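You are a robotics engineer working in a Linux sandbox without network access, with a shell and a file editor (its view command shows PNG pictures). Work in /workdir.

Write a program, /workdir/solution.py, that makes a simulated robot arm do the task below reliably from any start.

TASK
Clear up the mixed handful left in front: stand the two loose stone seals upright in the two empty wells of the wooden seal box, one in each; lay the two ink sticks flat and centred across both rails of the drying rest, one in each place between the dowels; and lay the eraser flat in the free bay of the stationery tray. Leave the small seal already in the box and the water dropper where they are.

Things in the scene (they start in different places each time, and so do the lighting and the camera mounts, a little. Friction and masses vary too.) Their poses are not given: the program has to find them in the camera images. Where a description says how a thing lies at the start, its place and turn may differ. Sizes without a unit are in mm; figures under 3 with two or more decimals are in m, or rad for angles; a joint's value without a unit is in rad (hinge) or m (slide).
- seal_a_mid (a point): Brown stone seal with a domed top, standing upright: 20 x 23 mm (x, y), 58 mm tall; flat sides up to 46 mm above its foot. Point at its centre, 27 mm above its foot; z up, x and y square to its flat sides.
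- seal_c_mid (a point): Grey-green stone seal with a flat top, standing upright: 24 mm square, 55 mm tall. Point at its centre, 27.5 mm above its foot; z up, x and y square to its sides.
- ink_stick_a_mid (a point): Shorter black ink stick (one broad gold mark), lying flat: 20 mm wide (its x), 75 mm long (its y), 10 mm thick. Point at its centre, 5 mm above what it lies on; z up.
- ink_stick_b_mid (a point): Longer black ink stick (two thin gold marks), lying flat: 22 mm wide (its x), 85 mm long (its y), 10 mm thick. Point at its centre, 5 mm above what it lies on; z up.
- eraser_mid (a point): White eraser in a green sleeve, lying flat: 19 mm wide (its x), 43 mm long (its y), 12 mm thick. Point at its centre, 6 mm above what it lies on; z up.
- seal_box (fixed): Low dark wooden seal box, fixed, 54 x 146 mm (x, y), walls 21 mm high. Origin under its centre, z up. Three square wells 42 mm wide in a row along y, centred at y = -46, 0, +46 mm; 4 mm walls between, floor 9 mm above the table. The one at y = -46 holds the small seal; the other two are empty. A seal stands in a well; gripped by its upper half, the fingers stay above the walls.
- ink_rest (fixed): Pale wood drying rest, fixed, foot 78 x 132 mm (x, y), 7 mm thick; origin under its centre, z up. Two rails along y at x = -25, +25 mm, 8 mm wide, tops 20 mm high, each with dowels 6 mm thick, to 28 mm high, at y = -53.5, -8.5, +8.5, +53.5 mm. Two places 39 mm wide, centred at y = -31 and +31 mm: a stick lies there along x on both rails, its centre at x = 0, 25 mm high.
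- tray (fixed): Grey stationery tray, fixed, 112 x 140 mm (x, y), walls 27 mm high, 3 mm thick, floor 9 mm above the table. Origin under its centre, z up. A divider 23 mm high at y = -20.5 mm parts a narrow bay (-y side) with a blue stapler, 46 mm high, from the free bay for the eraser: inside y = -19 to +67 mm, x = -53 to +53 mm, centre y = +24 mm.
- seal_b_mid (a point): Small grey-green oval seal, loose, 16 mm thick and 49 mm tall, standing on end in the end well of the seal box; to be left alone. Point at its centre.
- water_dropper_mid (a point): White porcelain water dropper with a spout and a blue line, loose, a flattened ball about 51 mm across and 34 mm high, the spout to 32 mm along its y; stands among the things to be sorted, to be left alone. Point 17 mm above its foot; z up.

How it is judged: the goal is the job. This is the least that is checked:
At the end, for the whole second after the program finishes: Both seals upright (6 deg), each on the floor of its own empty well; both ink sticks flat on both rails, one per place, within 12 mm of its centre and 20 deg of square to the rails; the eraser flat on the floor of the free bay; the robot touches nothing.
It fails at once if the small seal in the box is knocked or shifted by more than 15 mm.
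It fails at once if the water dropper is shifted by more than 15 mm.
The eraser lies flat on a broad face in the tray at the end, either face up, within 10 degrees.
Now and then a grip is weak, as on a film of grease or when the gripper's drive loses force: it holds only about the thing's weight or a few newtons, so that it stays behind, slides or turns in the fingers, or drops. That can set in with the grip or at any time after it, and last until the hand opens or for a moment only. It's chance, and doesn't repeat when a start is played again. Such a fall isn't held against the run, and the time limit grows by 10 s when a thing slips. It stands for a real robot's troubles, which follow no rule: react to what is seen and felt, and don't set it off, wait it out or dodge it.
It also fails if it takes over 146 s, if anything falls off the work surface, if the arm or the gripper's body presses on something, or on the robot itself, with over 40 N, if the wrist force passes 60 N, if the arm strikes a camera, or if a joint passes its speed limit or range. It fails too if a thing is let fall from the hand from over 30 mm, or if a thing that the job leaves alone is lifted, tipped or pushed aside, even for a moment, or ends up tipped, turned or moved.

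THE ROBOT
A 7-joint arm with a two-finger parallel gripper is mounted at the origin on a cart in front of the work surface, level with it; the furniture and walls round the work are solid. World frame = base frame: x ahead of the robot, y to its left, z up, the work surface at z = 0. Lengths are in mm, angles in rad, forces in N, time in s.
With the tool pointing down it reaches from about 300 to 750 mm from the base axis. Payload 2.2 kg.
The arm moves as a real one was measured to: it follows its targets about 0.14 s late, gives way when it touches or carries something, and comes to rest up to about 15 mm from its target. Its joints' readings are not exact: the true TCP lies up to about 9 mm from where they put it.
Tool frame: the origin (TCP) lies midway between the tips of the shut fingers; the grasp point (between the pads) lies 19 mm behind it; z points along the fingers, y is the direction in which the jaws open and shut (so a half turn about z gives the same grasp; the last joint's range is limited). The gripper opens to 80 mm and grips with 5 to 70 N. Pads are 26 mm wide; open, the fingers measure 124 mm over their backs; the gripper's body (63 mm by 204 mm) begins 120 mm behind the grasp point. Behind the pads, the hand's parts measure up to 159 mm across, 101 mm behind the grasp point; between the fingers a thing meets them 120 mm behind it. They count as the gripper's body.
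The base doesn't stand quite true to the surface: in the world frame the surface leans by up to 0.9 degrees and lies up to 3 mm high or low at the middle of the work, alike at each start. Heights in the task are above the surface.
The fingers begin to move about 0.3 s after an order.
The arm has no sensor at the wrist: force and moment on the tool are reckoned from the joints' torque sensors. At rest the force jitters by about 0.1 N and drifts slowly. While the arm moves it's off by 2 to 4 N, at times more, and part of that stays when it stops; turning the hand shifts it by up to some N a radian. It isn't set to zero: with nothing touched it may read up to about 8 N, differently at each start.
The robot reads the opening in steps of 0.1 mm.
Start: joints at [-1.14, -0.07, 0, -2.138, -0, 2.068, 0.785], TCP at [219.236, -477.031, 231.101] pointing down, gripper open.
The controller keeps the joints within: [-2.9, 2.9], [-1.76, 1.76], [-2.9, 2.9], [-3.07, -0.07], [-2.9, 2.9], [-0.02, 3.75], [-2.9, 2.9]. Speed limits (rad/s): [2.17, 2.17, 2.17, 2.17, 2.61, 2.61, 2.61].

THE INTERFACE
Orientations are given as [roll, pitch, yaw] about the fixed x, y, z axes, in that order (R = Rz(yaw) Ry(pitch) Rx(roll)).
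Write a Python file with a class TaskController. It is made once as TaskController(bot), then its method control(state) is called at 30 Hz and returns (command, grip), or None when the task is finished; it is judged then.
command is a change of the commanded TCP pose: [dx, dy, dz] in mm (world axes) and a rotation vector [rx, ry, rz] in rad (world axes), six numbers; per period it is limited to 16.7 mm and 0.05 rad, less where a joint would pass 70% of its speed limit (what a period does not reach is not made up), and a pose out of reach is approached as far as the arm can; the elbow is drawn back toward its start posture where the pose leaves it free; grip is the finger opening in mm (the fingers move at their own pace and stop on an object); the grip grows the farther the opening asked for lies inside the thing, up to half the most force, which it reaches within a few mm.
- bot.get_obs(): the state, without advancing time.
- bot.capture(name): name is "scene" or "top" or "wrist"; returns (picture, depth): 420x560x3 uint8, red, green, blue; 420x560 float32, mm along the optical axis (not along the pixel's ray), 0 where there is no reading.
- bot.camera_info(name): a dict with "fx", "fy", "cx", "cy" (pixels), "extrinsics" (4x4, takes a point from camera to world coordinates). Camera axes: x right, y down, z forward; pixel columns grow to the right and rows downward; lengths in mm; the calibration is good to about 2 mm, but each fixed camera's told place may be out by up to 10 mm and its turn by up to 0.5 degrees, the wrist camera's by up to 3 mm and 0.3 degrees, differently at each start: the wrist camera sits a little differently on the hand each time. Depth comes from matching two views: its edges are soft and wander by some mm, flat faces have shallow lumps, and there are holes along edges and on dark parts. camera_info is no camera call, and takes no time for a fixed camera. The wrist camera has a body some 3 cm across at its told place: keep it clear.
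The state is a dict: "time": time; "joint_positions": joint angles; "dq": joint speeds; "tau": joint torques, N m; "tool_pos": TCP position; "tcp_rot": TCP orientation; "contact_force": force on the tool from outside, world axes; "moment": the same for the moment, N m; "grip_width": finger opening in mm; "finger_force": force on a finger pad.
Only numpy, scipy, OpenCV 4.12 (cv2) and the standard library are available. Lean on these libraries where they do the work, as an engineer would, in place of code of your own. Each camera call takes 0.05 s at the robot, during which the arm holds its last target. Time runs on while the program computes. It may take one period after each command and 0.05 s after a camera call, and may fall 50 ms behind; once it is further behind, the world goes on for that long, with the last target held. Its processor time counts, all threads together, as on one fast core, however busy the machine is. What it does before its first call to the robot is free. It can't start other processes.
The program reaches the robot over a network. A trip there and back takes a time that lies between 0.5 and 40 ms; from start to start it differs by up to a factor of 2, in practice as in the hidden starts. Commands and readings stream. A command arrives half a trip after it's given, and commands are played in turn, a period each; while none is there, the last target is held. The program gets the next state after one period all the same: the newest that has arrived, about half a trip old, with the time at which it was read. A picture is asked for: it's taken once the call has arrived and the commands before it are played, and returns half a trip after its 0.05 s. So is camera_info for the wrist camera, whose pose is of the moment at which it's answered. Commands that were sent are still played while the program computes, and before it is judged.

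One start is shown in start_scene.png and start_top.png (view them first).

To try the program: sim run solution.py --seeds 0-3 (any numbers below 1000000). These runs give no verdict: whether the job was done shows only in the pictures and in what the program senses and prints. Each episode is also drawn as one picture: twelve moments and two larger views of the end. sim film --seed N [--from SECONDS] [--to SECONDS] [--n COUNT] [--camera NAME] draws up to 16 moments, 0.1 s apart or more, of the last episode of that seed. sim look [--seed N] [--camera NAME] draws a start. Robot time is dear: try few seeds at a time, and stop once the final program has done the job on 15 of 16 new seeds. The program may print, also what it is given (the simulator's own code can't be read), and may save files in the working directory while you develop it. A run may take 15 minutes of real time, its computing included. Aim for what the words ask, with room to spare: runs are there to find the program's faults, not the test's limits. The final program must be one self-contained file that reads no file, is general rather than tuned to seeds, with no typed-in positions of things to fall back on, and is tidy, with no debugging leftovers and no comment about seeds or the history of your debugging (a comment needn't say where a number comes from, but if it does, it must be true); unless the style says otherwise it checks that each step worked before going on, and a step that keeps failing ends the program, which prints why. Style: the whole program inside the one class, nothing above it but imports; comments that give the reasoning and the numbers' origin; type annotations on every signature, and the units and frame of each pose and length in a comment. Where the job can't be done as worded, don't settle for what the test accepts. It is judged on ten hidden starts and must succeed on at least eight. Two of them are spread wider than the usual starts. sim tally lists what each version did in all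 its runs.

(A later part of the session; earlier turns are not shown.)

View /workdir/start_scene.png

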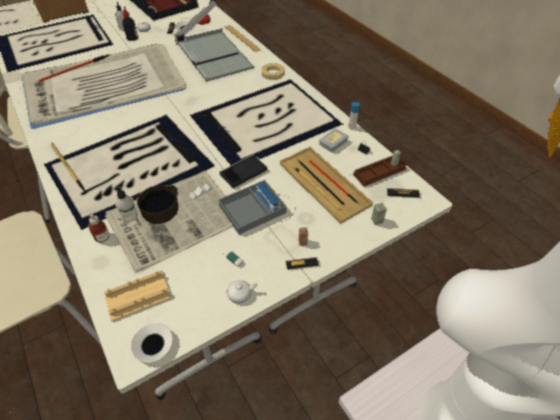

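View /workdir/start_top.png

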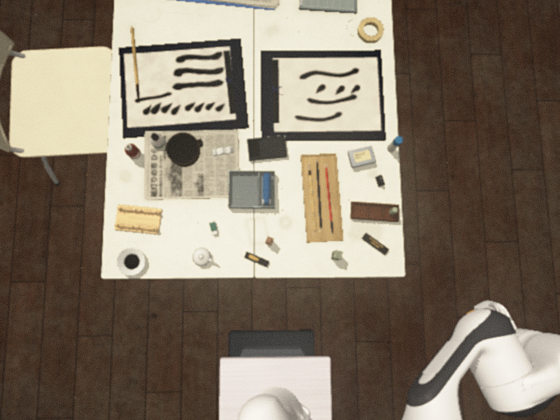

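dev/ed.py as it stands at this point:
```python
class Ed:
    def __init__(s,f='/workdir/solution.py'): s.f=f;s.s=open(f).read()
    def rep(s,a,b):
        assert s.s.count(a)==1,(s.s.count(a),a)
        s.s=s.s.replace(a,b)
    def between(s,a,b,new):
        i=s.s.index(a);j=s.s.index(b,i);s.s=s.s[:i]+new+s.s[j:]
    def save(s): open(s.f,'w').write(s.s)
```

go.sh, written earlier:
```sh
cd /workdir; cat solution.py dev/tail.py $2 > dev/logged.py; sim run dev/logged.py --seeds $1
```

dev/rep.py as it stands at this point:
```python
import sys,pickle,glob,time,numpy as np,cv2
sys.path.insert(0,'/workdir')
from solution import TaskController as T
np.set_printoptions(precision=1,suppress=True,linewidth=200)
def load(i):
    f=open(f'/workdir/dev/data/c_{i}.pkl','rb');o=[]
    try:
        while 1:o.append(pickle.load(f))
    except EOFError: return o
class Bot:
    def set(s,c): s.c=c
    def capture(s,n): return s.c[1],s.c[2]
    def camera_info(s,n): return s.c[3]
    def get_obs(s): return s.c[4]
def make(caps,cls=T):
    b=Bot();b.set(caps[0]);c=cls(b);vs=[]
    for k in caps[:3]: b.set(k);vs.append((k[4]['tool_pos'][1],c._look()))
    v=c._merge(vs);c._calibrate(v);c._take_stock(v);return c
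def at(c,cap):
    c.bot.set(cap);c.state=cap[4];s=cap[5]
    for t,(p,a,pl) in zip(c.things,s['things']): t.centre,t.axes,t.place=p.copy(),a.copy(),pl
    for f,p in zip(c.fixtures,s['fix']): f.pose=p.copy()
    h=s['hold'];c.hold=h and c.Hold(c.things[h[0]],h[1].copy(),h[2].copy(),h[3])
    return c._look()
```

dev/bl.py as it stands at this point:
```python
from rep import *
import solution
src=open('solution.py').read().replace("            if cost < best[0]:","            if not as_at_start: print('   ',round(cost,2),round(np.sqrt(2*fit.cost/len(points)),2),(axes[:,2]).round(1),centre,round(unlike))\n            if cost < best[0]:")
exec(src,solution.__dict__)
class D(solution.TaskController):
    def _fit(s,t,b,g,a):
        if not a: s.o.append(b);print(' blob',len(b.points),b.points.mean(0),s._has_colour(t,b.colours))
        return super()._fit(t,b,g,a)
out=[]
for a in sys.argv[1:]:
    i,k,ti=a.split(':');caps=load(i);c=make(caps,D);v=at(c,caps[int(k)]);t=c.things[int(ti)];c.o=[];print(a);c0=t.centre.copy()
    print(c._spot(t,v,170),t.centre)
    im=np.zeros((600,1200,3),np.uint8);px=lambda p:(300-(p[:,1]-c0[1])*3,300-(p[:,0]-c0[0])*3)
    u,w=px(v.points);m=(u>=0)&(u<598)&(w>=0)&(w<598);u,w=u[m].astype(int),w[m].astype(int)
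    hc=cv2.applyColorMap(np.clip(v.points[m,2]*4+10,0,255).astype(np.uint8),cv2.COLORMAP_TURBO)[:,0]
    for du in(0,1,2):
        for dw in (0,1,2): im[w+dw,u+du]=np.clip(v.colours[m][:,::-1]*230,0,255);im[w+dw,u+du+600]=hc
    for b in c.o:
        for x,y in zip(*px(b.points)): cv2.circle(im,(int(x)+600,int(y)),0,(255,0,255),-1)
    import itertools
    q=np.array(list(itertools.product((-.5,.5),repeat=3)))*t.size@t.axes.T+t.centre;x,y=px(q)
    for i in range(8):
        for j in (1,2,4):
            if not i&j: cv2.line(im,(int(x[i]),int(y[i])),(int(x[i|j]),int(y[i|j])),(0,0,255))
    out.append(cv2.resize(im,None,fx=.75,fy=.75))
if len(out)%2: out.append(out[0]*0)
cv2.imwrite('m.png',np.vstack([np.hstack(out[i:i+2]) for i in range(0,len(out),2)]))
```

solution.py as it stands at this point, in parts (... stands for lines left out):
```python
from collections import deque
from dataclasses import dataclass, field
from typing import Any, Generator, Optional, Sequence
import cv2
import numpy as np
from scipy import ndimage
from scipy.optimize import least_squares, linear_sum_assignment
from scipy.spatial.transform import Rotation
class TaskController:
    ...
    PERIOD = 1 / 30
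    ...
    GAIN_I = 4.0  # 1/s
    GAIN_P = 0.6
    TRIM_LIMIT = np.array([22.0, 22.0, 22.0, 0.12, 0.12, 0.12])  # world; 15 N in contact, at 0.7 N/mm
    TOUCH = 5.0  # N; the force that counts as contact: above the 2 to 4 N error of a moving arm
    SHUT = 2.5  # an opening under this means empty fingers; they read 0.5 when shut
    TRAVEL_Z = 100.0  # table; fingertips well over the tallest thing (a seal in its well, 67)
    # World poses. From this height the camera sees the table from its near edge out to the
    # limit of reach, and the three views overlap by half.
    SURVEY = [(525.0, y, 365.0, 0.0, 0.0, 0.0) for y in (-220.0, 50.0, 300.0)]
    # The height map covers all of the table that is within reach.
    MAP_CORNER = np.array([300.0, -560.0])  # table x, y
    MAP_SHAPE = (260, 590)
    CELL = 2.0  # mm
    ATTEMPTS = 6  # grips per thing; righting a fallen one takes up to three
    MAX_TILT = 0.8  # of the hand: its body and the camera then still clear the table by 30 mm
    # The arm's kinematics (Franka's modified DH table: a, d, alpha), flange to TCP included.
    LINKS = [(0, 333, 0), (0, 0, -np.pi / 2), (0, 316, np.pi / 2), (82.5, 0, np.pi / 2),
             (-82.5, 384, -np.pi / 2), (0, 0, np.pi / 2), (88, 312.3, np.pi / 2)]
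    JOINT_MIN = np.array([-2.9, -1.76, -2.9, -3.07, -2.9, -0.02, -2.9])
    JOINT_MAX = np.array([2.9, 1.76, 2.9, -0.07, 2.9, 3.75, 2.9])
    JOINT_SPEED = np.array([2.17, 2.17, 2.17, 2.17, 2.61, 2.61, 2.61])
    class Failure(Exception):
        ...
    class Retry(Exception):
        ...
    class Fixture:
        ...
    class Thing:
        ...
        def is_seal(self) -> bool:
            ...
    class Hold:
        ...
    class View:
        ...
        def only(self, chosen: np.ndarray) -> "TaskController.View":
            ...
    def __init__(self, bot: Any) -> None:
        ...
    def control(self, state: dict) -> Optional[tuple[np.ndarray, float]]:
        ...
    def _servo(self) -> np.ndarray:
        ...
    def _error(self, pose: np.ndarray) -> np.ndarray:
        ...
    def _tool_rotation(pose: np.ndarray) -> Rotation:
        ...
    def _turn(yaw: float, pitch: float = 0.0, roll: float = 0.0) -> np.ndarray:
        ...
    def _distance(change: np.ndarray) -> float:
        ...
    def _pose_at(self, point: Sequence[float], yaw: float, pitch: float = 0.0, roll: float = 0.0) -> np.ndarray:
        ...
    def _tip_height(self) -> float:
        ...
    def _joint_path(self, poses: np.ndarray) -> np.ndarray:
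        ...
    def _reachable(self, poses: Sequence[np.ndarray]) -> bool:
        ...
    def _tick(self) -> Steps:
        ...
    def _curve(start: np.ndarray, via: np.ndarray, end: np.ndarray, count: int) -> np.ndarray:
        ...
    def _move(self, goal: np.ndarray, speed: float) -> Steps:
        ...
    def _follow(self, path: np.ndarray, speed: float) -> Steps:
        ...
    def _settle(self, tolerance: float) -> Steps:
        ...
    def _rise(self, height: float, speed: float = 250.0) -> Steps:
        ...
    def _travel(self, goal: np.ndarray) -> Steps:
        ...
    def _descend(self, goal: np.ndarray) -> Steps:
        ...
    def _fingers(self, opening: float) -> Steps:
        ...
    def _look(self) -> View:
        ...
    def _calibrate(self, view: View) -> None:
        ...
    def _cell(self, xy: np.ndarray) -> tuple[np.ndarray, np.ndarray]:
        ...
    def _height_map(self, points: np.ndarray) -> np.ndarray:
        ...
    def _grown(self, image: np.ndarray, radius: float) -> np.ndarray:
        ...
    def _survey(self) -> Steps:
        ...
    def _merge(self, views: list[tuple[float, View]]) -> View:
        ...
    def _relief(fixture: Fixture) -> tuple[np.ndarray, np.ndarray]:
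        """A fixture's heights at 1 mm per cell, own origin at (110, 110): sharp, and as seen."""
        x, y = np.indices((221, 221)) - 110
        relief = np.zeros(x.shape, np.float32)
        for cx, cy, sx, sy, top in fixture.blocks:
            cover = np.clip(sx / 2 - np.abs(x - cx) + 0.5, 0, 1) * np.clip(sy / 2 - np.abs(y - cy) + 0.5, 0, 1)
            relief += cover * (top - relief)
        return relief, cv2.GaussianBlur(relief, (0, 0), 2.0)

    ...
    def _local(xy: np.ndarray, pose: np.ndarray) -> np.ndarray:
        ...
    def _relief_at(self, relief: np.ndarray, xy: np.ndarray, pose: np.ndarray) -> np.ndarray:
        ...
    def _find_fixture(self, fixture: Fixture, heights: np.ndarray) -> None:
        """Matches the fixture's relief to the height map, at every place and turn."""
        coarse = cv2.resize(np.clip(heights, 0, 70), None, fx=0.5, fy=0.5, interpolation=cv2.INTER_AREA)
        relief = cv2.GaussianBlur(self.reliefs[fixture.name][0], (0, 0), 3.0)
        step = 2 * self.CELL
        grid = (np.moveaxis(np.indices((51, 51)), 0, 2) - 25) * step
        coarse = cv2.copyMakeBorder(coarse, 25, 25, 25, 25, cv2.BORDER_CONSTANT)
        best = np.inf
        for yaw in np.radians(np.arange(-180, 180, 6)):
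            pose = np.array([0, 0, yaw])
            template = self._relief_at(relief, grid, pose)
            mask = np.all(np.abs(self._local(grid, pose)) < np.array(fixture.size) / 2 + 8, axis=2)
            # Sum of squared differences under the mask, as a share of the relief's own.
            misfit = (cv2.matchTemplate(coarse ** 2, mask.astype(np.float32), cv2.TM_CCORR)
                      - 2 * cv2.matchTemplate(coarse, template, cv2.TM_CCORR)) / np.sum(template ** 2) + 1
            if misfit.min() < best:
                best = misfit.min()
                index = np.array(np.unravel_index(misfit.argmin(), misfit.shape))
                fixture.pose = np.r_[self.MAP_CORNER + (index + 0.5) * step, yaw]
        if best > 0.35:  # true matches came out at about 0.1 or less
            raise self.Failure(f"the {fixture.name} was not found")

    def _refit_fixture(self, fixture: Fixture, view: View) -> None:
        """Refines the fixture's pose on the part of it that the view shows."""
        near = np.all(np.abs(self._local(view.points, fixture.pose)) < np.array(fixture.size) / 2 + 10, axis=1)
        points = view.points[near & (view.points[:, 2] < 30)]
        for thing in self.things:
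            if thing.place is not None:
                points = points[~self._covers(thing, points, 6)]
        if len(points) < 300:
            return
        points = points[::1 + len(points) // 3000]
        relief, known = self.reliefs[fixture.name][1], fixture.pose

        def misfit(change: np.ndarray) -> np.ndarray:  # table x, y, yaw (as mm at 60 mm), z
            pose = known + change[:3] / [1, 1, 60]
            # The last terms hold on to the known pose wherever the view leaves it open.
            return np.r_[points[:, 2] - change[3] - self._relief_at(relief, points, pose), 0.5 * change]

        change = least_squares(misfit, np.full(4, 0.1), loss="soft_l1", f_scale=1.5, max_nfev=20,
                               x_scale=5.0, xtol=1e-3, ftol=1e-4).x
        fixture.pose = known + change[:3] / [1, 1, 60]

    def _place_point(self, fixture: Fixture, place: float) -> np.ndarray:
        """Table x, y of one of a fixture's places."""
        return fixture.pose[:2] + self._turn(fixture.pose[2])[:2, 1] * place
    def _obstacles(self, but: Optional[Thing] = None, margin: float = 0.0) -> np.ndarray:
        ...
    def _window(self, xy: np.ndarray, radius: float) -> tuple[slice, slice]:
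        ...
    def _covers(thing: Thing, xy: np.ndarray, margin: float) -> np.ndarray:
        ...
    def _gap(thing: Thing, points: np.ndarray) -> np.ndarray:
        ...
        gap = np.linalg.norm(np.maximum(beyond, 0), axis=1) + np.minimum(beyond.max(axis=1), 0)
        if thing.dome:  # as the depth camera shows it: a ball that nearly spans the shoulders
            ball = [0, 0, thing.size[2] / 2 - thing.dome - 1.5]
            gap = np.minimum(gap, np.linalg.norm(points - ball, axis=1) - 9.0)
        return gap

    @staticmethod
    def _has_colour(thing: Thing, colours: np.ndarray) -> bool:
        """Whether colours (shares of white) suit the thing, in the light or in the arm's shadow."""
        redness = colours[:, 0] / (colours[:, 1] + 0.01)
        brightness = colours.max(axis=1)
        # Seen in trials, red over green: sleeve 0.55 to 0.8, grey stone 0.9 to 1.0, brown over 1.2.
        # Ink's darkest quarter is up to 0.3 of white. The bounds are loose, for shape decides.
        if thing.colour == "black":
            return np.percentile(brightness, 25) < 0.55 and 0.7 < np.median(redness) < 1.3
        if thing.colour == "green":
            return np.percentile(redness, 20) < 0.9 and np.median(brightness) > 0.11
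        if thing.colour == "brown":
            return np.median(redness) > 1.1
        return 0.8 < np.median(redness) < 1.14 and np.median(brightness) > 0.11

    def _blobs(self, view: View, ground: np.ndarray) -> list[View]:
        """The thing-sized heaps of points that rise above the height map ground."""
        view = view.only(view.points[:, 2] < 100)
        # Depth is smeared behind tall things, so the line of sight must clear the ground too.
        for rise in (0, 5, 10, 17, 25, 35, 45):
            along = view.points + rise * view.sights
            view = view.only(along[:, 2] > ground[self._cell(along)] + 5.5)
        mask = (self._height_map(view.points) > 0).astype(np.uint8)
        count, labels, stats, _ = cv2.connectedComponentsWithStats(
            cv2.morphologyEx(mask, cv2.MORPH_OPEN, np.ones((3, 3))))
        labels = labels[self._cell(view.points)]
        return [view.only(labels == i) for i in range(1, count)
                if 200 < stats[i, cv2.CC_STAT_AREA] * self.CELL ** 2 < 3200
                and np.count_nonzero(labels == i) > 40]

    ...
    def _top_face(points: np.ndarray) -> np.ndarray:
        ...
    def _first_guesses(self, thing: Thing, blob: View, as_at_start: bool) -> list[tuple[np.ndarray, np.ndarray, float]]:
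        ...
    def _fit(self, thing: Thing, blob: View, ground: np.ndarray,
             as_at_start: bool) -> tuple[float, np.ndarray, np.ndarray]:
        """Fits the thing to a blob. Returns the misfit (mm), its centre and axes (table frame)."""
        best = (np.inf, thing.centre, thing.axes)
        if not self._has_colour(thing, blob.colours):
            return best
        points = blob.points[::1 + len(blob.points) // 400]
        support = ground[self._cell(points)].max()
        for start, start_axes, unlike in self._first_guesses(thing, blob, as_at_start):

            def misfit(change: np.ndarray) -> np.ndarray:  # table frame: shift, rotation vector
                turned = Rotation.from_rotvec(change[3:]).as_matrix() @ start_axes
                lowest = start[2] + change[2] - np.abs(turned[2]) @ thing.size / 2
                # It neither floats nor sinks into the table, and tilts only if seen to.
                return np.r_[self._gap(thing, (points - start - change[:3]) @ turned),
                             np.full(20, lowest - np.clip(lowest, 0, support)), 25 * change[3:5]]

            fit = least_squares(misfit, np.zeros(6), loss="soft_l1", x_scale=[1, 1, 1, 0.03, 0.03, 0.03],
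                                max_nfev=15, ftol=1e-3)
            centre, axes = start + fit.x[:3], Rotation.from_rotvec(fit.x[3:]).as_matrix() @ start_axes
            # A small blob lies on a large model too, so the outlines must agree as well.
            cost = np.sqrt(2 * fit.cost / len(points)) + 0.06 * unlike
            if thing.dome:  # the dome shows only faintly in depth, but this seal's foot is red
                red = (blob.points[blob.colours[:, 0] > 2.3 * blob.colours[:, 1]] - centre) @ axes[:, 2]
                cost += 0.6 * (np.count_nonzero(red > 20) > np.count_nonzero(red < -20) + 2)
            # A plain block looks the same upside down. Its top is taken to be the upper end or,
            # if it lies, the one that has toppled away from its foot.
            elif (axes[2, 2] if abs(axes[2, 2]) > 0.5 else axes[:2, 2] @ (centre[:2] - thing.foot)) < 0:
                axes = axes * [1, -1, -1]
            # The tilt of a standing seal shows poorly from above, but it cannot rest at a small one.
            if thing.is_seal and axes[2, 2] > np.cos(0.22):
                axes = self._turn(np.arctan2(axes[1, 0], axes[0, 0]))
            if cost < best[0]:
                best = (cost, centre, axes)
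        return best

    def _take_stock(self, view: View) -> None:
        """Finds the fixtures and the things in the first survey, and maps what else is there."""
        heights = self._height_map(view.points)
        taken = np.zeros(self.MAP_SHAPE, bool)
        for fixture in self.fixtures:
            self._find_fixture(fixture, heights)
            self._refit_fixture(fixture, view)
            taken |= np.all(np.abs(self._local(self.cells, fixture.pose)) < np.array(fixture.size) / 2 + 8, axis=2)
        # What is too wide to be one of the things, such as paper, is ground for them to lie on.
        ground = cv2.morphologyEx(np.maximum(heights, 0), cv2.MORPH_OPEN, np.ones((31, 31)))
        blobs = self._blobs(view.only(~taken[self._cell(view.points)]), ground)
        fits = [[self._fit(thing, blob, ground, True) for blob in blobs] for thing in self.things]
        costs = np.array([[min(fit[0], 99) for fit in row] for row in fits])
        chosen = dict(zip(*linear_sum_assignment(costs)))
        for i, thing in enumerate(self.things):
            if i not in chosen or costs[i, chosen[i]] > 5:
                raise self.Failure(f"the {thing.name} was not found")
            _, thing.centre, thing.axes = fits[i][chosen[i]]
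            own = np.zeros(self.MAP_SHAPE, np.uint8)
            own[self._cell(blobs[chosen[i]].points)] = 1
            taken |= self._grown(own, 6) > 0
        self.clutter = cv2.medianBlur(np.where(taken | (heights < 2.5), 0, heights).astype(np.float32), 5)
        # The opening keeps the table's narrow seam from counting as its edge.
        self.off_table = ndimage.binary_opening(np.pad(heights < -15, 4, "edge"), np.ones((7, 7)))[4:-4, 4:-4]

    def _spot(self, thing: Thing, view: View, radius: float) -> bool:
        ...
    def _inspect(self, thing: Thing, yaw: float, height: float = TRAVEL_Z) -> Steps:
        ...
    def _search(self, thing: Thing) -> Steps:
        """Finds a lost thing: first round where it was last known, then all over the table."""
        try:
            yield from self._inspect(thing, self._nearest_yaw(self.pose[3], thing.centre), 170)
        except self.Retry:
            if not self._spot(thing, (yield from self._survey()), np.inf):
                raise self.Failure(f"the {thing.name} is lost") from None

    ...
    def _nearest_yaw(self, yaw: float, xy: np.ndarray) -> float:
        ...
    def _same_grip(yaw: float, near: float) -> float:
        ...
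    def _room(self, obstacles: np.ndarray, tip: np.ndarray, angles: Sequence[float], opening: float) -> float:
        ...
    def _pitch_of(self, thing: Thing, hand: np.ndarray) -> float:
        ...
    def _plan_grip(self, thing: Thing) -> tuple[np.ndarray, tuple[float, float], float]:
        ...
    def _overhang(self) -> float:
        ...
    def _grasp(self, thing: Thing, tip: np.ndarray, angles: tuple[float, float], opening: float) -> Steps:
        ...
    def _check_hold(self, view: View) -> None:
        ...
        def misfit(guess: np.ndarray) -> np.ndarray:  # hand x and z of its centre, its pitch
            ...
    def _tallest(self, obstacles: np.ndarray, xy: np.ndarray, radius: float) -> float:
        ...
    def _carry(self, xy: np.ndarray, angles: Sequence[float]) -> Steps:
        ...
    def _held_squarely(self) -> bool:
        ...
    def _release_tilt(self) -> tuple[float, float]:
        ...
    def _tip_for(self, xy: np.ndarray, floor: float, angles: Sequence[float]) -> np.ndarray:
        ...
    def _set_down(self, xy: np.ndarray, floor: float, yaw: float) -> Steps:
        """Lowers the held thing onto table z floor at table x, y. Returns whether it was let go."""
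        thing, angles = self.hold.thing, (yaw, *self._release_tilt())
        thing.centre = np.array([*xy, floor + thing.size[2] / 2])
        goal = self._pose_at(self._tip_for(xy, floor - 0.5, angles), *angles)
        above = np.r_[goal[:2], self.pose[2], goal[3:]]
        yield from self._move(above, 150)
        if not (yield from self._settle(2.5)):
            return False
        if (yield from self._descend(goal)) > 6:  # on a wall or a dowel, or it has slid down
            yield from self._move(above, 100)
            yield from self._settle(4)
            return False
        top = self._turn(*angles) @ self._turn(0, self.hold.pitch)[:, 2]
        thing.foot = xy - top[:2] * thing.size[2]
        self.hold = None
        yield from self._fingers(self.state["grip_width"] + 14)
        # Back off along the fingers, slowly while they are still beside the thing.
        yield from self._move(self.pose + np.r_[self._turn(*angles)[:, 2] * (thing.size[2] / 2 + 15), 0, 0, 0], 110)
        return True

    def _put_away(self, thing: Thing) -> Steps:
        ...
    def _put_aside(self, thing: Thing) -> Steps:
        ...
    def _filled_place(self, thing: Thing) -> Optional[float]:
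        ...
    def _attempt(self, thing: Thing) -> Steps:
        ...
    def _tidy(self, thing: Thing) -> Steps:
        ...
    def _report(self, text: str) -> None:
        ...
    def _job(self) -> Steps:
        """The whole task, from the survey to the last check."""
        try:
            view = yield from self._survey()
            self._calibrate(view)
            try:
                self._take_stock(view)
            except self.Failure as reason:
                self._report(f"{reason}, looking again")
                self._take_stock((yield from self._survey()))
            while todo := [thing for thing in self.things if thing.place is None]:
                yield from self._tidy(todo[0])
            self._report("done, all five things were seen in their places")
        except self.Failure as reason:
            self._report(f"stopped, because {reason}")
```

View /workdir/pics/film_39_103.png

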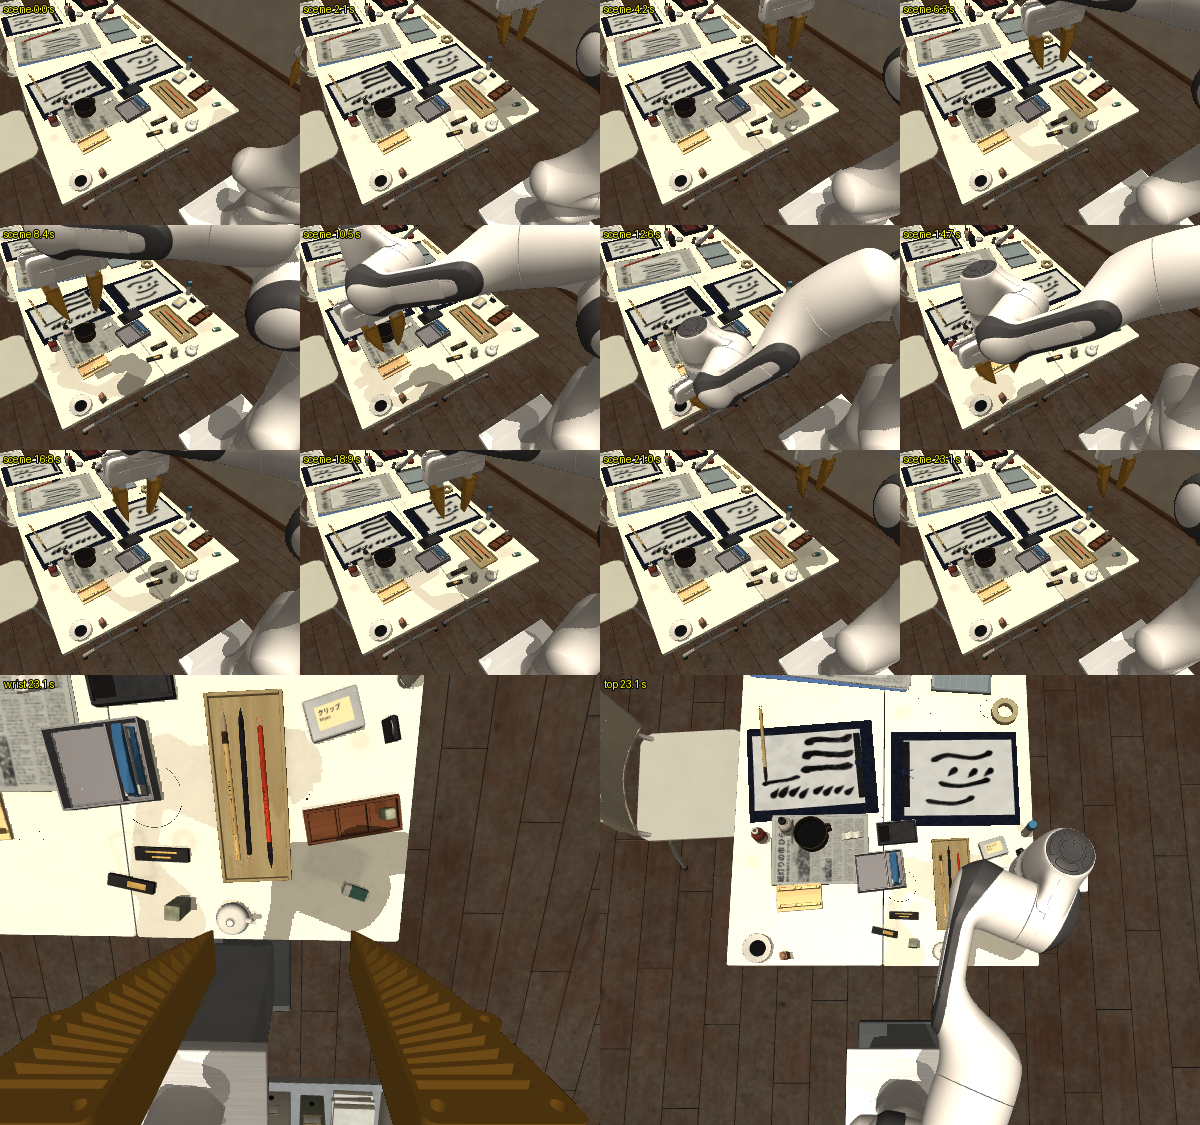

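```bash
cd /workdir; PYTHONPATH=dev python3 - <<'E'
from ed import Ed
e=Ed()
e.between("    def _has_colour(","    def _blobs(",'''    def _colour_misfit(thing: Thing, colours: np.ndarray) -> float:
        """How ill colours (shares of white) suit the thing, weighed like mm of misfit in shape."""
        # Red over green is the same in the light and in the arm's shadow. Quartiles are used,
        # as a blob's rim shows the table. Measured: the sleeve's lower quartile 0.55 to 0.8;
        # the upper one about 1.0 for the grey stone and 1.2 to 1.4 for the brown.
        low, middle, high = np.percentile(colours[:, 0] / (colours[:, 1] + 0.01), [25, 50, 75])
        darkest, usual = np.percentile(colours.max(axis=1), [25, 50])
        if thing.colour == "black":  # its darkest quarter was up to 0.3 of white, where it gleams
            return float(10 * max(0, darkest - 0.4) + 10 * max(0, abs(middle - 1) - 0.25))
        if thing.colour == "brown":
            return float(12 * max(0, 1.2 - high))
        off = max(0, low - 0.83) * 20 if thing.colour == "green" else max(0, abs(high - 0.99) - 0.07) * 12
        return float(off + 50 * max(0, 0.13 - usual))  # neither is as dark as ink

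''')
e.rep("""        if not self._has_colour(thing, blob.colours):
            return best
""","""        off_colour = self._colour_misfit(thing, blob.colours)
        if off_colour > 3:
            return best
""")
e.rep("+ 0.06 * unlike\n","+ 0.06 * unlike + off_colour\n")
e.rep("view = view.only(view.points[:, 2] < 100)","view = view.only((view.points[:, 2] < 100) & (np.linalg.norm(view.points[:, :2], axis=1) < self.REACH))")
e.rep("    ATTEMPTS = 6","    REACH = 790.0  # from the base axis: the arm's 750, and half an ink stick\n    ATTEMPTS = 6")
e.rep('"""The thing-sized heaps of points that','"""The thing-sized heaps of points within reach that')
e.rep("[(525.0, y, 365.0,","[(505.0, y, 375.0,")
e.rep('''"""Finds the fixtures and the things in the first survey, and maps what else is there."""''','''"""Finds the fixtures and the things yet to be put away in a survey, and maps the rest."""
        loose = [thing for thing in self.things if thing.place is None]''')
e.rep("""            self._find_fixture(fixture, heights)
""","""            if len(loose) == len(self.things):  # later on they hold things, and are known
                self._find_fixture(fixture, heights)
""")
e.rep("for blob in blobs] for thing in self.things]","for blob in blobs] for thing in loose]")
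e.rep("for i, thing in enumerate(self.things):","for i, thing in enumerate(loose):")
e.rep("""            if not self._spot(thing, (yield from self._survey()), np.inf):
                raise self.Failure(f"the {thing.name} is lost") from None
""","""            view = yield from self._survey()
            if not self._spot(thing, view, np.inf):
                self._take_stock(view)  # it may have been taken for something else
""")
e.save()
E
sed -i 's/s._has_colour(t,b.colours)/s._colour_misfit(t,b.colours)/' dev/bl.py
python3 - <<'E'
import sys;sys.path.insert(0,'/workdir/dev')
from rep import *
import solution
src=open('/workdir/solution.py').read().replace("            _, thing.centre, thing.axes = fits[i]","            print(np.sort(costs[i])[:2],round(self._colour_misfit(thing,blobs[chosen[i]].colours),1),end=' | ')\n            _, thing.centre, thing.axes = fits[i]")
exec(src,solution.__dict__)
class D(solution.TaskController):
    o=None
    def _fit(s,t,b,g,a):
        r=super()._fit(t,b,g,a)
        if not a and np.linalg.norm(b.points[:,:2].mean(0)-t.centre[:2])<25: s.o.append((round(float(r[0]),1),round(s._colour_misfit(t,b.colours),1)))
        return r
for f in glob.glob('/workdir/dev/data/c_*'):
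    caps=load(f.split('_')[-1][:-4]);c=make(caps,D);c.o=[]
    for k in caps[3:]:
        if k[5]['hold'] or k[4]['tool_pos'][2]>250: continue
        v=at(c,k);aim=k[4]['tool_pos'][:2]+65*c._turn(k[4]['tcp_rot'][2])[:2,0];c._spot(min(c.things,key=lambda t:np.linalg.norm(t.centre[:2]-aim)),v,30)
    print('close max',np.max(c.o,axis=0),len(c.o))
for f in sorted(glob.glob('/workdir/dev/data/q_*')):
    caps=pickle.load(open(f,'rb'))[0];make(caps[2:],D);print()
E
```

```text
[ 2. 99.] 0.0 | [1.8 5.1] 0.0 | [1.2 1.6] 0.0 | [1.3 2.2] 0.0 | [1.2 7.1] 0.0 | close max [1.4 0. ] 12
[ 2.5 99. ] 0.0 | [2.2 5.7] 0.0 | [0.9 1.6] 0.0 | [0.9 1.7] 0.0 | [1.2 4.1] 0.0 | close max [1.4 0. ] 15
[2.8 4.3] 0.0 | [1.9 5.7] 0.0 | [0.9 1.5] 0.0 | [0.8 1.7] 0.0 | [1.2 7.4] 0.0 | close max [1.6 0.4] 12
[1.9 4.7] 0.0 | [1.1 4.6] 0.0 | [0.9 1.6] 0.0 | [1.  1.6] 0.0 | [ 1. 99.] 0.0 | close max [0.9 0. ] 9
[ 3. 99.] 0.0 | [1.6 6.1] 0.0 | [0.9 1.6] 0.0 | [0.9 1.4] 0.0 | [1.  7.5] 0.0 | close max [1.4 0. ] 10
[ 1.9 99. ] 0.0 | [1.7 4.5] 0.0 | [1.  1.8] 0.0 | [1.2 2. ] 0.0 | [ 1. 99.] 0.0 | close max [1.5 0.2] 10
[2.4 5. ] 0.0 | [2.2 5.6] 0.0 | [0.9 1.2] 0.0 | [1.1 1.7] 0.0 | [0.9 3.4] 0.0 | close max [1.7 0. ] 10
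[ 2.5 99. ] 0.0 | [1.8 5.5] 0.0 | [1.  1.4] 0.0 | [0.9 1.4] 0.0 | [ 1.2 99. ] 0.0 | close max [1.2 0. ] 17
[2.2 4.8] 0.0 | [1.2 5.7] 0.0 | [0.9 1.5] 0.0 | [1.2 1.5] 0.0 | [1.1 3.3] 0.0 | close max [1.5 0. ] 16
[ 1.9 99. ] 0.0 | [2.2 5.2] 0.0 | [1.1 1.3] 0.0 | [1.3 2.1] 0.0 | [0.9 4.2] 0.0 | 
[2.2 4.7] 0.0 | [1.4 5.7] 0.0 | [0.9 1.5] 0.0 | [0.9 1.8] 0.0 | [1.  4.1] 0.0 | 
[ 2.4 99. ] 0.0 | [1.8 5.5] 0.0 | [0.9 1.4] 0.0 | [0.9 1.5] 0.0 | [0.9 7.5] 0.0 | 
[1.6 4.8] 0.0 | [1.3 4.1] 0.0 | [1.  1.6] 0.0 | [1.1 1.6] 0.0 | [ 1.1 99. ] 0.0 | 
[ 1.9 99. ] 0.0 | [1.8 4.6] 0.0 | [1.2 1.7] 0.0 | [1.1 1.3] 0.0 | [ 1. 99.] 0.0 | 
[2.2 4.9] 0.0 | [1.8 5.5] 0.0 | [0.8 1.4] 0.0 | [0.8 1.6] 0.0 | [0.9 4.4] 0.0 |
```

```bash
cd /workdir; cat > dev/surv.py <<'E'
_B2=TaskController
class TaskController(_B2):
    def _fit(s,t,b,g,a):
        r=super()._fit(t,b,g,a);s.cs.append(r);return r
    def _job(s):
        s.cs=[];v=yield from s._survey();s._calibrate(v)
        try: s._take_stock(v)
        except s.Failure as e: print('FAIL',e);return
        o=''
        for t in s.things:
            tip,a,op=s._plan_grip(t);o+=f"({t.centre[0]:.0f},{t.centre[1]:.0f}) c{[r[0] for r in s.cs if r[1] is t.centre and r[0]<9][0]:.1f} r{s._room(s._obstacles(t),tip,a,op):.0f} p{a[1]:.1f}| "
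        print(o,' '.join(f"{f.pose[0]:.0f},{f.pose[1]:.0f},{(np.degrees(f.pose[2])+(90 if f is s.fixtures[1] else 180))%(180 if f is s.fixtures[1] else 360)-(90 if f is s.fixtures[1] else 180):.0f}" for f in s.fixtures),round(s.camera_shift,1))
E
bash dev/go.sh 200-219 dev/surv.py | grep -e '(.*|' -e FAIL -e Error
```

```text
    (492,52) c2.4 r51 p0.0| (469,152) c2.2 r49 p0.0| (418,-151) c1.0 r35 p0.0| (508,-5) c1.0 r7 p0.0| (424,-377) c1.1 r99 p0.0|  554,330,-7 558,-322,-5 654,86,-6 0.6
    (451,316) c2.5 r99 p0.0| (489,-43) c1.8 r37 p0.0| (421,197) c1.3 r61 p0.0| (486,-326) c1.0 r99 p0.0| (461,109) c1.0 r28 p0.0|  658,79,1 633,-301,0 610,314,0 0.1
    (559,166) c1.3 r65 p0.0| (478,300) c1.8 r49 p0.0| (412,-117) c1.1 r47 p0.0| (502,-301) c0.9 r43 p0.0| (499,84) c1.1 r40 p0.0|  643,79,6 611,-306,7 586,310,6 1.0
    (471,58) c2.3 r12 p0.0| (535,35) c1.6 r25 p0.0| (422,234) c1.0 r25 p0.0| (487,229) c1.0 r15 p0.0| (422,-289) c1.3 r33 p0.0|  646,102,-11 518,-303,-1 602,306,-12 -0.9
    (533,30) c1.8 r49 p0.0| (455,242) c2.0 r99 p0.0| (422,-297) c1.1 r75 p0.0| (451,-104) c1.0 r9 p0.0| (454,166) c1.7 r13 p0.0|  634,66,-7 550,410,-6 598,-306,-12 0.3
    (455,-26) c2.5 r99 p0.0| (480,175) c1.4 r46 p0.0| (445,295) c0.9 r55 p0.0| (412,-291) c0.9 r32 p0.0| (432,-139) c1.2 r22 p0.0|  502,-303,-7 607,302,-12 650,62,1 1.2
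    (494,153) c1.8 r99 p0.0| (398,-338) c1.7 r53 p0.0| (458,320) c1.3 r24 p0.0| (423,88) c1.2 r14 p0.0| (432,-60) c1.1 r40 p0.0|  663,62,-6 606,307,12 514,-310,13 -0.2
    (497,-269) c1.8 r74 p0.0| (433,172) c1.8 r99 p0.0| (477,50) c1.0 r23 p0.0| (438,307) c1.1 r58 p0.0| (488,-18) c1.1 r26 p0.0|  590,-302,0 663,82,-6 590,315,0 1.6
    (418,-85) c1.5 r99 p0.0| (517,283) c1.5 r39 p0.0| (464,59) c1.0 r40 p0.0| (445,-287) c0.9 r54 p0.0| (558,72) c1.3 r51 p0.0|  666,94,0 578,-318,12 610,322,12 -1.5
    (474,73) c1.8 r59 p0.0| (493,-29) c1.7 r57 p0.0| (441,242) c1.3 r57 p0.0| (442,325) c1.0 r12 p0.0| (449,-270) c1.4 r48 p0.0|  546,-310,-17 639,94,6 586,318,12 0.3
    (462,233) c2.5 r53 p0.0| (470,-313) c2.0 r99 p0.0| (550,-30) c1.1 r44 p0.0| (514,114) c1.0 r19 p0.0| (428,-44) c1.2 r53 p0.0|  634,86,6 601,323,-0 598,-311,12 -2.1
    (486,144) c2.4 r99 p0.0| (451,-362) c2.3 r99 p0.0| (433,81) c1.0 r15 p0.0| (476,312) c0.9 r26 p0.0| (528,98) c1.0 r7 p0.0|  562,314,5 602,-315,0 646,106,-12 0.3
    (481,14) c1.8 r49 p0.0| (399,-217) c2.0 r99 p0.0| (468,298) c0.9 r32 p0.0| (418,-332) c1.0 r99 p0.0| (428,183) c1.0 r61 p0.0|  638,63,7 618,-314,5 594,306,12 1.3
    (486,75) c2.3 r47 p0.0| (430,-148) c2.2 r99 p0.0| (421,305) c1.0 r57 p0.0| (459,196) c0.9 r52 p0.0| (532,-376) c1.0 r43 p0.0|  438,-314,-6 598,323,-12 650,98,6 -0.7
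    (430,-69) c2.4 r99 p0.0| (477,177) c1.4 r72 p0.0| (547,45) c0.9 r24 p0.0| (413,-120) c1.2 r0 p0.0| (487,-25) c1.2 r17 p0.0|  509,-315,12 650,98,-12 582,310,-11 -0.9
    (423,236) c2.4 r81 p0.0| (545,-5) c1.5 r25 p0.0| (411,-137) c1.4 r51 p0.0| (452,6) c1.2 r65 p0.0| (400,-364) c1.0 r54 p0.0|  606,294,12 518,-318,1 651,62,-6 -0.2
    (553,185) c2.0 r99 p0.0| (539,71) c1.4 r99 p0.0| (437,-283) c1.0 r27 p0.0| (430,65) c1.2 r72 p0.0| (456,175) c1.3 r32 p0.0|  658,106,1 607,325,-0 542,-315,-1 -1.8
    (428,71) c2.5 r99 p0.0| (446,-320) c1.8 r99 p0.0| (444,-203) c1.0 r11 p0.0| (495,122) c0.9 r57 p0.0| (445,-77) c1.4 r34 p0.0|  602,322,6 643,102,6 591,-318,6 -1.5
    (520,-19) c1.8 r99 p0.0| (449,-278) c1.8 r99 p0.0| (436,234) c1.0 r101 p0.0| (443,51) c1.1 r43 p0.0| (417,-163) c1.1 r38 p0.0|  642,66,6 582,-314,-12 610,317,0 -1.8
    (470,325) c2.1 r38 p0.0| (529,260) c1.4 r32 p0.0| (442,-168) c0.9 r13 p0.0| (470,155) c1.1 r55 p0.0| (507,-14) c1.4 r66 p0.0|  602,302,12 642,98,-11 582,-314,-12 -0.9
```

```bash
cd /workdir; cat > dev/rf.py <<'E'
from rep import *
for i in (6677,1371,6267,5448):
    caps=load(i)
    if len(caps)<20: continue
    c=make(caps);print(i,[f.pose*[1,1,57.3] for f in c.fixtures])
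    for k,cap in enumerate(caps):
        h=cap[5]['hold']
        if not h or not caps[k-1][5]['hold']: continue
        v=at(c,cap);f=c.things[h[0]].home;p0=f.pose.copy();o=[];t=time.process_time()
        for d in ([0,0,0],[5,-4,.05],[-4,6,-.05],[-5,-5,0]): f.pose=p0+d;c._refit_fixture(f,v);o.append((f.pose-p0)*[1,1,57.3])
        t=(time.process_time()-t)/4
        v=at(c,caps[k+1]);f.pose=p0.copy();c.things[h[0]].place=0;c._refit_fixture(f,v);print(' ',k,f.name,*o,'empty hand',(f.pose-p0)*[1,1,57.3],round(t,3))
E
OMP_NUM_THREADS=1 python3 dev/rf.py | head -12; PYTHONPATH=dev python3 - <<'E'
from ed import Ed
e=Ed()
e.rep("relief = np.zeros(x.shape, np.float32)","relief = np.zeros(x.shape)")
e.rep("template = self._relief_at(relief, grid, pose)","template = self._relief_at(relief, grid, pose).astype(np.float32)")
e.rep("""np.full(4, 0.1), loss="soft_l1", f_scale=1.5, max_nfev=20,
                               x_scale=5.0, xtol=1e-3, ftol=1e-4).x""","""np.zeros(4), loss="soft_l1", f_scale=1.5, x_scale=3.0, max_nfev=25, ftol=1e-4).x""")
e.save()
E
echo ---; OMP_NUM_THREADS=1 python3 dev/rf.py
```

```text
6677 [array([ 578.2, -313.8,   11.3]), array([ 585.9,  298.2, -174.4]), array([661.1,  58.5,   6. ])]
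  5 seal box [ 3.8  1.7 -0. ] [ 5.  -2.2  1. ] [-1.8  7.9 -1.7] [-4.4 -4.7  0.2] empty hand [4.7 2.2 0.2] 0.019
  12 seal box [-0.   0.6 -0.2] [ 3.6 -3.4  2.7] [-2.   5.9 -2.3] [-0.4 -2.9 -0.3] empty hand [ 0.8  0.1 -0.4] 0.022
  16 drying rest [-1.5  2.2 -0. ] [2.7 0.1 3. ] [-4.   5.4 -1.9] [-4.3  4.  -0.1] empty hand [-0.7  1.4 -0. ] 0.025
  20 drying rest [-0.6  0.1 -0.3] [ 2.6 -0.8  2.9] [-2.7  2.6 -2.4] [-2.2 -0.1 -0.1] empty hand [ 0.1  0.2 -0. ] 0.025
  24 tray [-3.   1.1  0.2] [-1.9 -3.6  2.5] [-3.8  5.6 -1.9] [-2.8 -4.4  0.2] empty hand [-0.8  1.3  0.1] 0.027
1371 [array([585.2, 302.4, -12.2]), array([650.7,  89.9, 167.6]), array([ 502.4, -310.1,  -11.9])]
  5 seal box [-1.1  0.3  0.2] [ 1.1 -0.5  2.9] [-3.6  2.1 -2.8] [-3.6 -4.1 -0.4] empty hand [-0.5  0.1  0. ] 0.023
  9 seal box [ 0.8 -1.3  0.1] [ 4.4 -3.1  2.8] [-0.8  4.4 -2.9] [ 0.6 -4.1 -0. ] empty hand [ 0.2 -0.  -0.1] 0.023
  15 drying rest [-1.4  2.5  0. ] [2.8 4.7 3.1] [-1.9  5.9 -2.1] [-4.2 -4.2 -0. ] empty hand [-0.4  4.   0. ] 0.027
  19 drying rest [-0.1  2.6 -0.2] [1.  0.4 2.6] [-1.6  5.9 -2.4] [-3.  -1.5  0. ] empty hand [ 0.2  0.7 -0.2] 0.027
  23 tray [1.4 2.  0.5] [ 1.4 -1.5  2.5] [-0.8  5.9 -2.3] [-0.5 -4.3  0.1] empty hand [1.2 1.9 0. ] 0.027
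---
6677 [array([ 578.9, -313.9,    9.2]), array([ 585.2,  298.7, -176. ]), array([660.2,  59. ,   6.1])]
  5 seal box [ 3.6 10.5 -1. ] [ 3.6 10.5 -1. ] [ 3.6 10.6 -0.9] [ 3.7 10.6 -0.9] empty hand [ 4.8  8.2 -1. ] 0.014
  12 seal box [-1.1  5.4 -1. ] [-1.1  5.3 -1. ] [-1.1  5.3 -1. ] [-1.1  5.3 -1. ] empty hand [ 1.6 -1.4 -0.7] 0.014
  16 drying rest [-3.4  4.8 -0.8] [-3.5  4.7 -0.8] [-3.4  4.7 -0.8] [-3.3  4.6 -0.8] empty hand [-1.9  4.1 -0.9] 0.016
  20 drying rest [-1.3  0.6 -1. ] [-1.4  0.5 -1. ] [-1.2  0.6 -1. ] [-1.1  0.6 -1. ] empty hand [ 0.1  0.9 -0.3] 0.015
  24 tray [-3.5  4.9  0.2] [-3.5  4.5  0.2] [-3.5  4.9  0.2] [-3.5  4.4  0.2] empty hand [-1.8  3.6  0.6] 0.023
1371 [array([584. , 302.9, -12.4]), array([652. ,  91.5, -13.3]), array([ 503.6, -311. ,  -11. ])]
  5 seal box [-1.7  0.5 -0. ] [-1.8  0.5 -0.1] [-1.8  0.5 -0.1] [-1.7  0.5 -0.1] empty hand [-1.3  0.2  0.1] 0.013
  9 seal box [ 2.1 -2.3  1.1] [ 2.2 -2.4  1.2] [ 2.1 -2.2  1.1] [ 2.1 -2.2  1.1] empty hand [ 0.1 -0.6 -0.2] 0.012
  15 drying rest [-1.   6.4 -0.6] [-1.   6.3 -0.6] [-1.   6.3 -0.6] [-1.   6.2 -0.6] empty hand [-0.1  6.4 -0.7] 0.016
  19 drying rest [ 0.   5.  -0.6] [ 0.   4.8 -0.6] [-0.1  5.  -0.7] [-0.   4.6 -0.6] empty hand [ 0.9  3.7 -0.8] 0.016
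  23 tray [2.7 5.5 1.6] [2.7 5.5 1.5] [2.5 5.5 1.4] [2.4 4.  1.6] empty hand [3.2 4.6 1.6] 0.022
6267 [array([ 615.8, -314.4,   -6.3]), array([551.9, 404.8, -13.4]), array([639.5,  73.6,  -8.3])]
  5 seal box [-2.7  4.8 -0.6] [-2.8  4.8 -0.6] [-2.7  4.8 -0.6] [-2.7  4.8 -0.5] empty hand [-2.3  3.2 -0.1] 0.012
  9 seal box [1.6 1.1 2.9] [1.6 1.1 2.9] [1.6 1.1 2.8] [1.7 1.1 2.9] empty hand [-0.5  0.9 -0.1] 0.012
  13 drying rest [-2.2  4.2 -0.8] [-2.2  4.2 -0.8] [-2.2  4.2 -0.8] [-2.1  4.4 -0.8] empty hand [-1.1  4.6 -1.1] 0.014
  17 drying rest [-0.1  1.9 -0.5] [-0.   2.  -0.5] [-0.1  2.  -0.5] [-0.1  2.1 -0.5] empty hand [ 0.9  1.8 -0.3] 0.014
  21 tray [-2.5  3.2 -2.2] [-2.4  3.1 -2.2] [-2.5  3.1 -2.2] [-2.5  3.1 -2.2] empty hand [ 0.2  2.9 -2. ] 0.021
5448 [array([ 585.5, -310. ,   -8.3]), array([ 642.7,  101.2, -171.4]), array([596.2, 334.6,  -6.6])]
  5 seal box [ 2.8  5.5 -1.2] [ 2.7  5.5 -1.2] [ 2.7  5.5 -1.2] [ 2.7  5.5 -1.2] empty hand [ 3.7  3.7 -0.8] 0.011
  9 seal box [ 0.7 -1.9  0.7] [ 0.7 -1.9  0.8] [ 0.7 -1.9  0.7] [ 0.7 -1.9  0.8] empty hand [-1.4 -1.9 -0.9] 0.012
  13 drying rest [0.2 1.1 1.6] [0.2 1.2 1.6] [0.1 1.2 1.6] [0.2 1.1 1.6] empty hand [0.9 1.6 1.8] 0.015
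  17 drying rest [-0.6  0.6  0.3] [-0.6  0.6  0.3] [-0.7  0.7  0.3] [-0.6  0.6  0.4] empty hand [-0.2  1.   0.7] 0.014
  21 tray [-0.9 -1.  -0.5] [-1.  -1.1 -0.5] [-0.9 -0.8 -0.5] [-0.8 -0.9 -0.5] empty hand [ 0.6  0.2 -0.2] 0.018
```

```bash
cd /workdir; PYTHONPATH=dev python3 - <<'E'
from ed import Ed
e=Ed()
e.rep("""        points = view.points[near & (view.points[:, 2] < 30)]
        for thing in self.things:
            if thing.place is not None:
                points = points[~self._covers(thing, points, 6)]
""","""        view = view.only(near & (view.points[:, 2] < 30))
        for thing in self.things:  # things on it, and the smeared depth behind them, are left out
            if not self.hold or thing is not self.hold.thing:
                for rise in np.linspace(0, thing.size[2], 4):
                    view = view.only(~self._covers(thing, view.points + rise * view.sights, 5))
        points = view.points
""")
e.rep("""        top = self._turn(*angles) @ self._turn(0, self.hold.pitch)[:, 2]
        thing.foot = xy - top[:2] * thing.size[2]
""","""        thing.axes = self._turn(*angles) @ self._turn(0, self.hold.pitch) @ self.hold.axes
        thing.foot = xy - thing.axes[:2, 2] * thing.size[2]
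""")
e.save()
e=Ed('dev/rf.py')
e.rep("c.things[h[0]].place=0;","c.things[h[0]].axes=c._turn(cap[4]['tcp_rot'][2])@h[1];")
e.rep("*o,'empty hand',(f.pose-p0)*[1,1,57.3]","p0*[1,1,57.3]+o[0],'spread',np.ptp(o,axis=0),'empty hand - held',(f.pose-p0)*[1,1,57.3]-o[0]")
e.save()
E
OMP_NUM_THREADS=1 python3 dev/rf.py; bash dev/go.sh 103,213 | grep -v -e ' hold ' -e 'grip room'| cut -c1-140
```

```text
6677 [array([ 578.9, -313.9,    9.2]), array([ 585.2,  298.7, -176. ]), array([660.2,  59. ,   6.1])]
  5 seal box [ 581.8 -303.3   10.4] spread [0.1 0.  0.1] empty hand - held [ 1.3 -2.4 -0. ] 0.023
  12 seal box [ 581.9 -304.7   10.2] spread [0.  0.1 0.1] empty hand - held [ 3.  -7.8  0.4] 0.024
  16 drying rest [582.4 302.9   4.5] spread [0.1 0.2 0. ] empty hand - held [ 1.6 -0.7 -0.1] 0.028
  20 drying rest [583.  301.6   4. ] spread [0.3 0.1 0. ] empty hand - held [1.4 0.4 0.7] 0.026
  24 tray [657.6  63.3   6.2] spread [0.  0.6 0. ] empty hand - held [ 1.6 -0.9  0.2] 0.043
1371 [array([584. , 302.9, -12.4]), array([652. ,  91.5, -13.3]), array([ 503.6, -311. ,  -11. ])]
  5 seal box [583.4 303.  -12.1] spread [0.1 0.  0.1] empty hand - held [ 0.3 -0.4  0.1] 0.023
  9 seal box [585.2 300.9 -11.7] spread [0.2 0.1 0.2] empty hand - held [-0.9  2.1 -0.3] 0.019
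  15 drying rest [649.7  96.3 167. ] spread [0.  0.2 0. ] empty hand - held [ 1.   0.2 -0.2] 0.031
  19 drying rest [649.5  98.  166.9] spread [0.1 0.4 0.1] empty hand - held [ 1.  -1.3 -0.1] 0.029
  23 tray [ 505.1 -304.6  -10.4] spread [0.3 1.5 0.2] empty hand - held [ 0.4 -0.9 -0. ] 0.042
6267 [array([ 615.8, -314.4,   -6.3]), array([551.9, 404.8, -13.4]), array([639.5,  73.6,  -8.3])]
  5 seal box [ 614.4 -309.2   -6.5] spread [0.1 0.1 0.1] empty hand - held [ 0.5 -1.6  0.4] 0.022
  9 seal box [ 615.5 -309.    -4.6] spread [0.1 0.  0.1] empty hand - held [-0.6  0.3 -1.2] 0.018
  13 drying rest [548.4 407.1 166.8] spread [0.  0.2 0. ] empty hand - held [ 1.   0.5 -0.4] 0.029
  17 drying rest [548.7 408.2 166.7] spread [0.  0.1 0.1] empty hand - held [ 0.9 -0.6  0.1] 0.024
  21 tray [635.7  77.3  -8.4] spread [0.1 0.2 0.1] empty hand - held [ 2.6 -0.7  0.3] 0.039
5448 [array([ 585.5, -310. ,   -8.3]), array([ 642.7,  101.2, -171.4]), array([596.2, 334.6,  -6.6])]
  5 seal box [ 588.7 -304.3   -8. ] spread [0.1 0.  0.1] empty hand - held [ 1.  -1.8  0.3] 0.022
  9 seal box [ 588.4 -308.2   -7.4] spread [0.1 0.  0.2] empty hand - held [-1.1  0.5 -0.5] 0.019
  13 drying rest [ 642.4  103.1 -171. ] spread [0.1 0.1 0. ] empty hand - held [0.7 0.5 0.4] 0.031
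  17 drying rest [ 642.   103.5 -170.9] spread [0.2 0.  0. ] empty hand - held [0.4 0.2 0.2] 0.027
  21 tray [594.1 333.4  -6.5] spread [0.1 0.3 0.1] empty hand - held [1.5 1.3 0.3] 0.039
seed 103: ran (102.84 s, 3.0 s of it while the program computed)
  peaks (forces smoothed over 0.04 s; joint_speed as a share of its limit): {'wrist_N': 6.77, 'joint_speed': 0.57}
  printed:
    log 6677
    [12.5] #3 spot grey-green seal True [443.9 -29.8  28.3] d [ 1.7  8.7 -0.7] tilt 0.0 local [-82.5 303.8] -19
    [15.7]   descend [-0.3  0.   0.4] dF 1.5 open 44
    [21.2]   refit seal box [ 2.1 10.8  0.3]
    [24.2]   descend [ 0.4 -0.2  1.9] dF 4.0 open 0
    [26.7] #6 spot grey-green seal True [ 582.1 -304.2   37.6] d [ 0.8 -1.   1.1] tilt 0.0 local [-0.3  2.4] 2
    [30.5] #7 spot brown seal True [411.8 335.4  29.5] d [-0.5  3.3  0.6] tilt 0.0 local [-51.  662.2] 1
    [33.9]   descend [-0.9 -0.5  0.6] dF 0.9 open 43
    [39.7]   refit seal box [ 2.2 -2.3  1.3]
    [43.0]   descend [0.5 0.1 1.1] dF 4.1 open 0
    [45.9] #10 spot brown seal True [ 575.4 -265.2   38.4] d [-0.1 -1.5  0.4] tilt 0.0 local [ 0.7 45.5] 0
    [45.9] #10 spot grey-green seal True [ 582.  -308.    37.5] d [-0.  -3.8 -0.2] tilt 0.0 local [-0.5  2.2] 2
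    [47.7] #11 spot long ink stick True [528.4  -9.3   5.4] d [1.1 2.8 0.3] tilt 0.1 local [ 81.1 302.6] -6
    [50.3]   descend [-2.3 -0.5  0.9] dF 6.3 open 42
    [55.0]   refit drying rest [-3.2  3.1  0.1]
    [57.3]   descend [-1.1 -0.1  0.6] dF -0.5 open 0
    [59.9] #14 spot long ink stick True [581.5 333.1  25.6] d [1.  0.5 0.6] tilt 0.5 local [  0.3 -31.1] -1
    [63.7] #15 spot short ink stick True [478.8  48.2   4.9] d [1.3 4.  0.1] tilt 0.3 local [125.9 244.4] -17
    [66.7]   descend [-3.9 -0.4  0.7] dF 5.3 open 40
    68.1 s: short ink stick: it slipped out of the fingers
    [69.8] #16 spot short ink stick True [480.8  47.5   4.9] d [-2.5 -1.   4.9] tilt 0.3 local [124.  245.3] -18
    [70.9] #17 spot short ink stick True [482.9  48.7   5. ] d [2.1 1.2 0.1] tilt 0.3 local [121.8 244.2] -17
    [73.9]   descend [-4.  -0.4 -0. ] dF 5.6 open 40
    [78.1]   refit drying rest [-1.4  0.3 -0. ]
    [80.8]   descend [-0.3  0.5  1.1] dF 1.2 open 0
    [83.4] #20 spot short ink stick True [585.7 272.5  25.1] d [0.2 1.  0.1] tilt 0.7 local [ 0.4 30.5] -1
    [83.4] #20 spot long ink stick True [580.4 334.4  25.5] d [-1.1  1.4 -0. ] tilt 1.7 local [  0.6 -31.6] 0
    [87.6] #21 spot eraser True [ 465.1 -318.2    7. ] d [ 1.8  3.9 -0.5] tilt 2.4 local [-233.4 -354.8] -23
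    [91.0]   descend [-0.5  0.2  1.3] dF 5.6 open 39
    [95.6]   refit tray [-3.1  4.7  0.4]
    [98.6]   descend [0.  0.1 1.3] dF 3.9 open 0
    [101.2] #24 spot eraser True [656.8  87.8  15.7] d [1.8 0.5 0.7] tilt 1.8 local [ 0.3 25.7] -2
    101.2 s: done, all five things were seen in their places
seed 213: ran (91.76 s, 2.61 s of it while the program computed)
  peaks (forces smoothed over 0.04 s; joint_speed as a share of its limit): {'wrist_N': 6.03, 'joint_speed': 0.56}
  printed:
    log 17282
    [11.4] #3 spot grey-green seal True [486.1  78.6  27.8] d [-0.2  3.4  0.1] tilt 0.0 local [ 18.4 392.8] 26
    [14.1]   descend [-1.1 -0.1  0.5] dF -0.1 open 44
    [19.3]   refit seal box [1.6 3.  1. ]
    [22.4]   descend [-0.  -0.1  1. ] dF 1.9 open 0
    [25.1] #6 spot grey-green seal True [ 439.  -310.5   36.9] d [-0.3 -1.8  0.4] tilt 0.0 local [-0.2 -2.2] 1
    [26.5] #7 spot brown seal True [ 431.  -147.9   28.7] d [0.6 0.4 0.3] tilt 0.0 local [-17.8 159.6] 1
    [29.6]   descend [-0.3  0.   0.6] dF -1.3 open 43
    [32.8]   refit seal box [ 0.8 -0.6  0. ]
    [35.2]   descend [ 0.2 -0.1  0.5] dF 3.1 open 0
    [37.9] #10 spot brown seal True [ 442.2 -263.6   37.6] d [-0.6 -0.6 -0.4] tilt 0.0 local [ 0.1 44.2] 0
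    [37.9] #10 spot grey-green seal True [ 439.  -309.3   37. ] d [0.  1.2 0.1] tilt 0.0 local [-0.2 -1.6] -3
    [41.6] #11 spot long ink stick True [419.1 306.    5.4] d [-2.4  1.3  0.4] tilt 0.2 local [-171.   -56.5] 9
    [45.6]   descend [-0.3  0.   0.4] dF -1.2 open 42
    [50.4]   refit drying rest [-3.   2.9  0.6]
    [53.3]   descend [0.9 0.5 1.3] dF 5.9 open 0
    [55.9] #14 spot long ink stick True [591.5 296.8  25.3] d [2.7 0.1 0.3] tilt 0.7 local [  2.2 -30.3] -1
    [58.5] #15 spot short ink stick True [457.1 196.9   4.9] d [-1.8  1.2  0.3] tilt 1.0 local [-108.7 -155.8] 10
    [61.5]   descend [-1.3 -0.6  0.2] dF 0.7 open 40
    [66.6]   refit drying rest [-0.5 -0.1 -0.5]
    [69.3]   descend [-0.6 -0.3  0.9] dF 0.8 open 0
    [71.8] #18 spot short ink stick True [603.4 357.3  24.8] d [ 1.6  0.3 -0.2] tilt 2.0 local [ 0.8 31.7] -1
    [71.8] #18 spot long ink stick True [590.8 295.8  25.3] d [-0.7 -1.   0. ] tilt 2.0 local [  1.2 -31.1] 0
    [76.2] #19 spot eraser True [ 529.2 -370.8    6.8] d [-2.4  5.4  0.5] tilt 0.9 local [-187.5 -445.4] 10
    [79.6]   descend [-0.  -0.   0.4] dF 0.5 open 39
    [84.8]   refit tray [-3.1  1.2 -0.7]
    [87.5]   descend [-0.1 -0.   1. ] dF 3.1 open 0
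    [90.2] #22 spot eraser True [644.2 122.8  15.4] d [1.9 0.3 0.4] tilt 1.1 local [ 0.4 23.4] -1
    90.2 s: done, all five things were seen in their places
seed 103 drawn, picture: /workdir/pics/film_62_103.png
seed 213 drawn, picture: /workdir/pics/film_62_213.png
2 run
```

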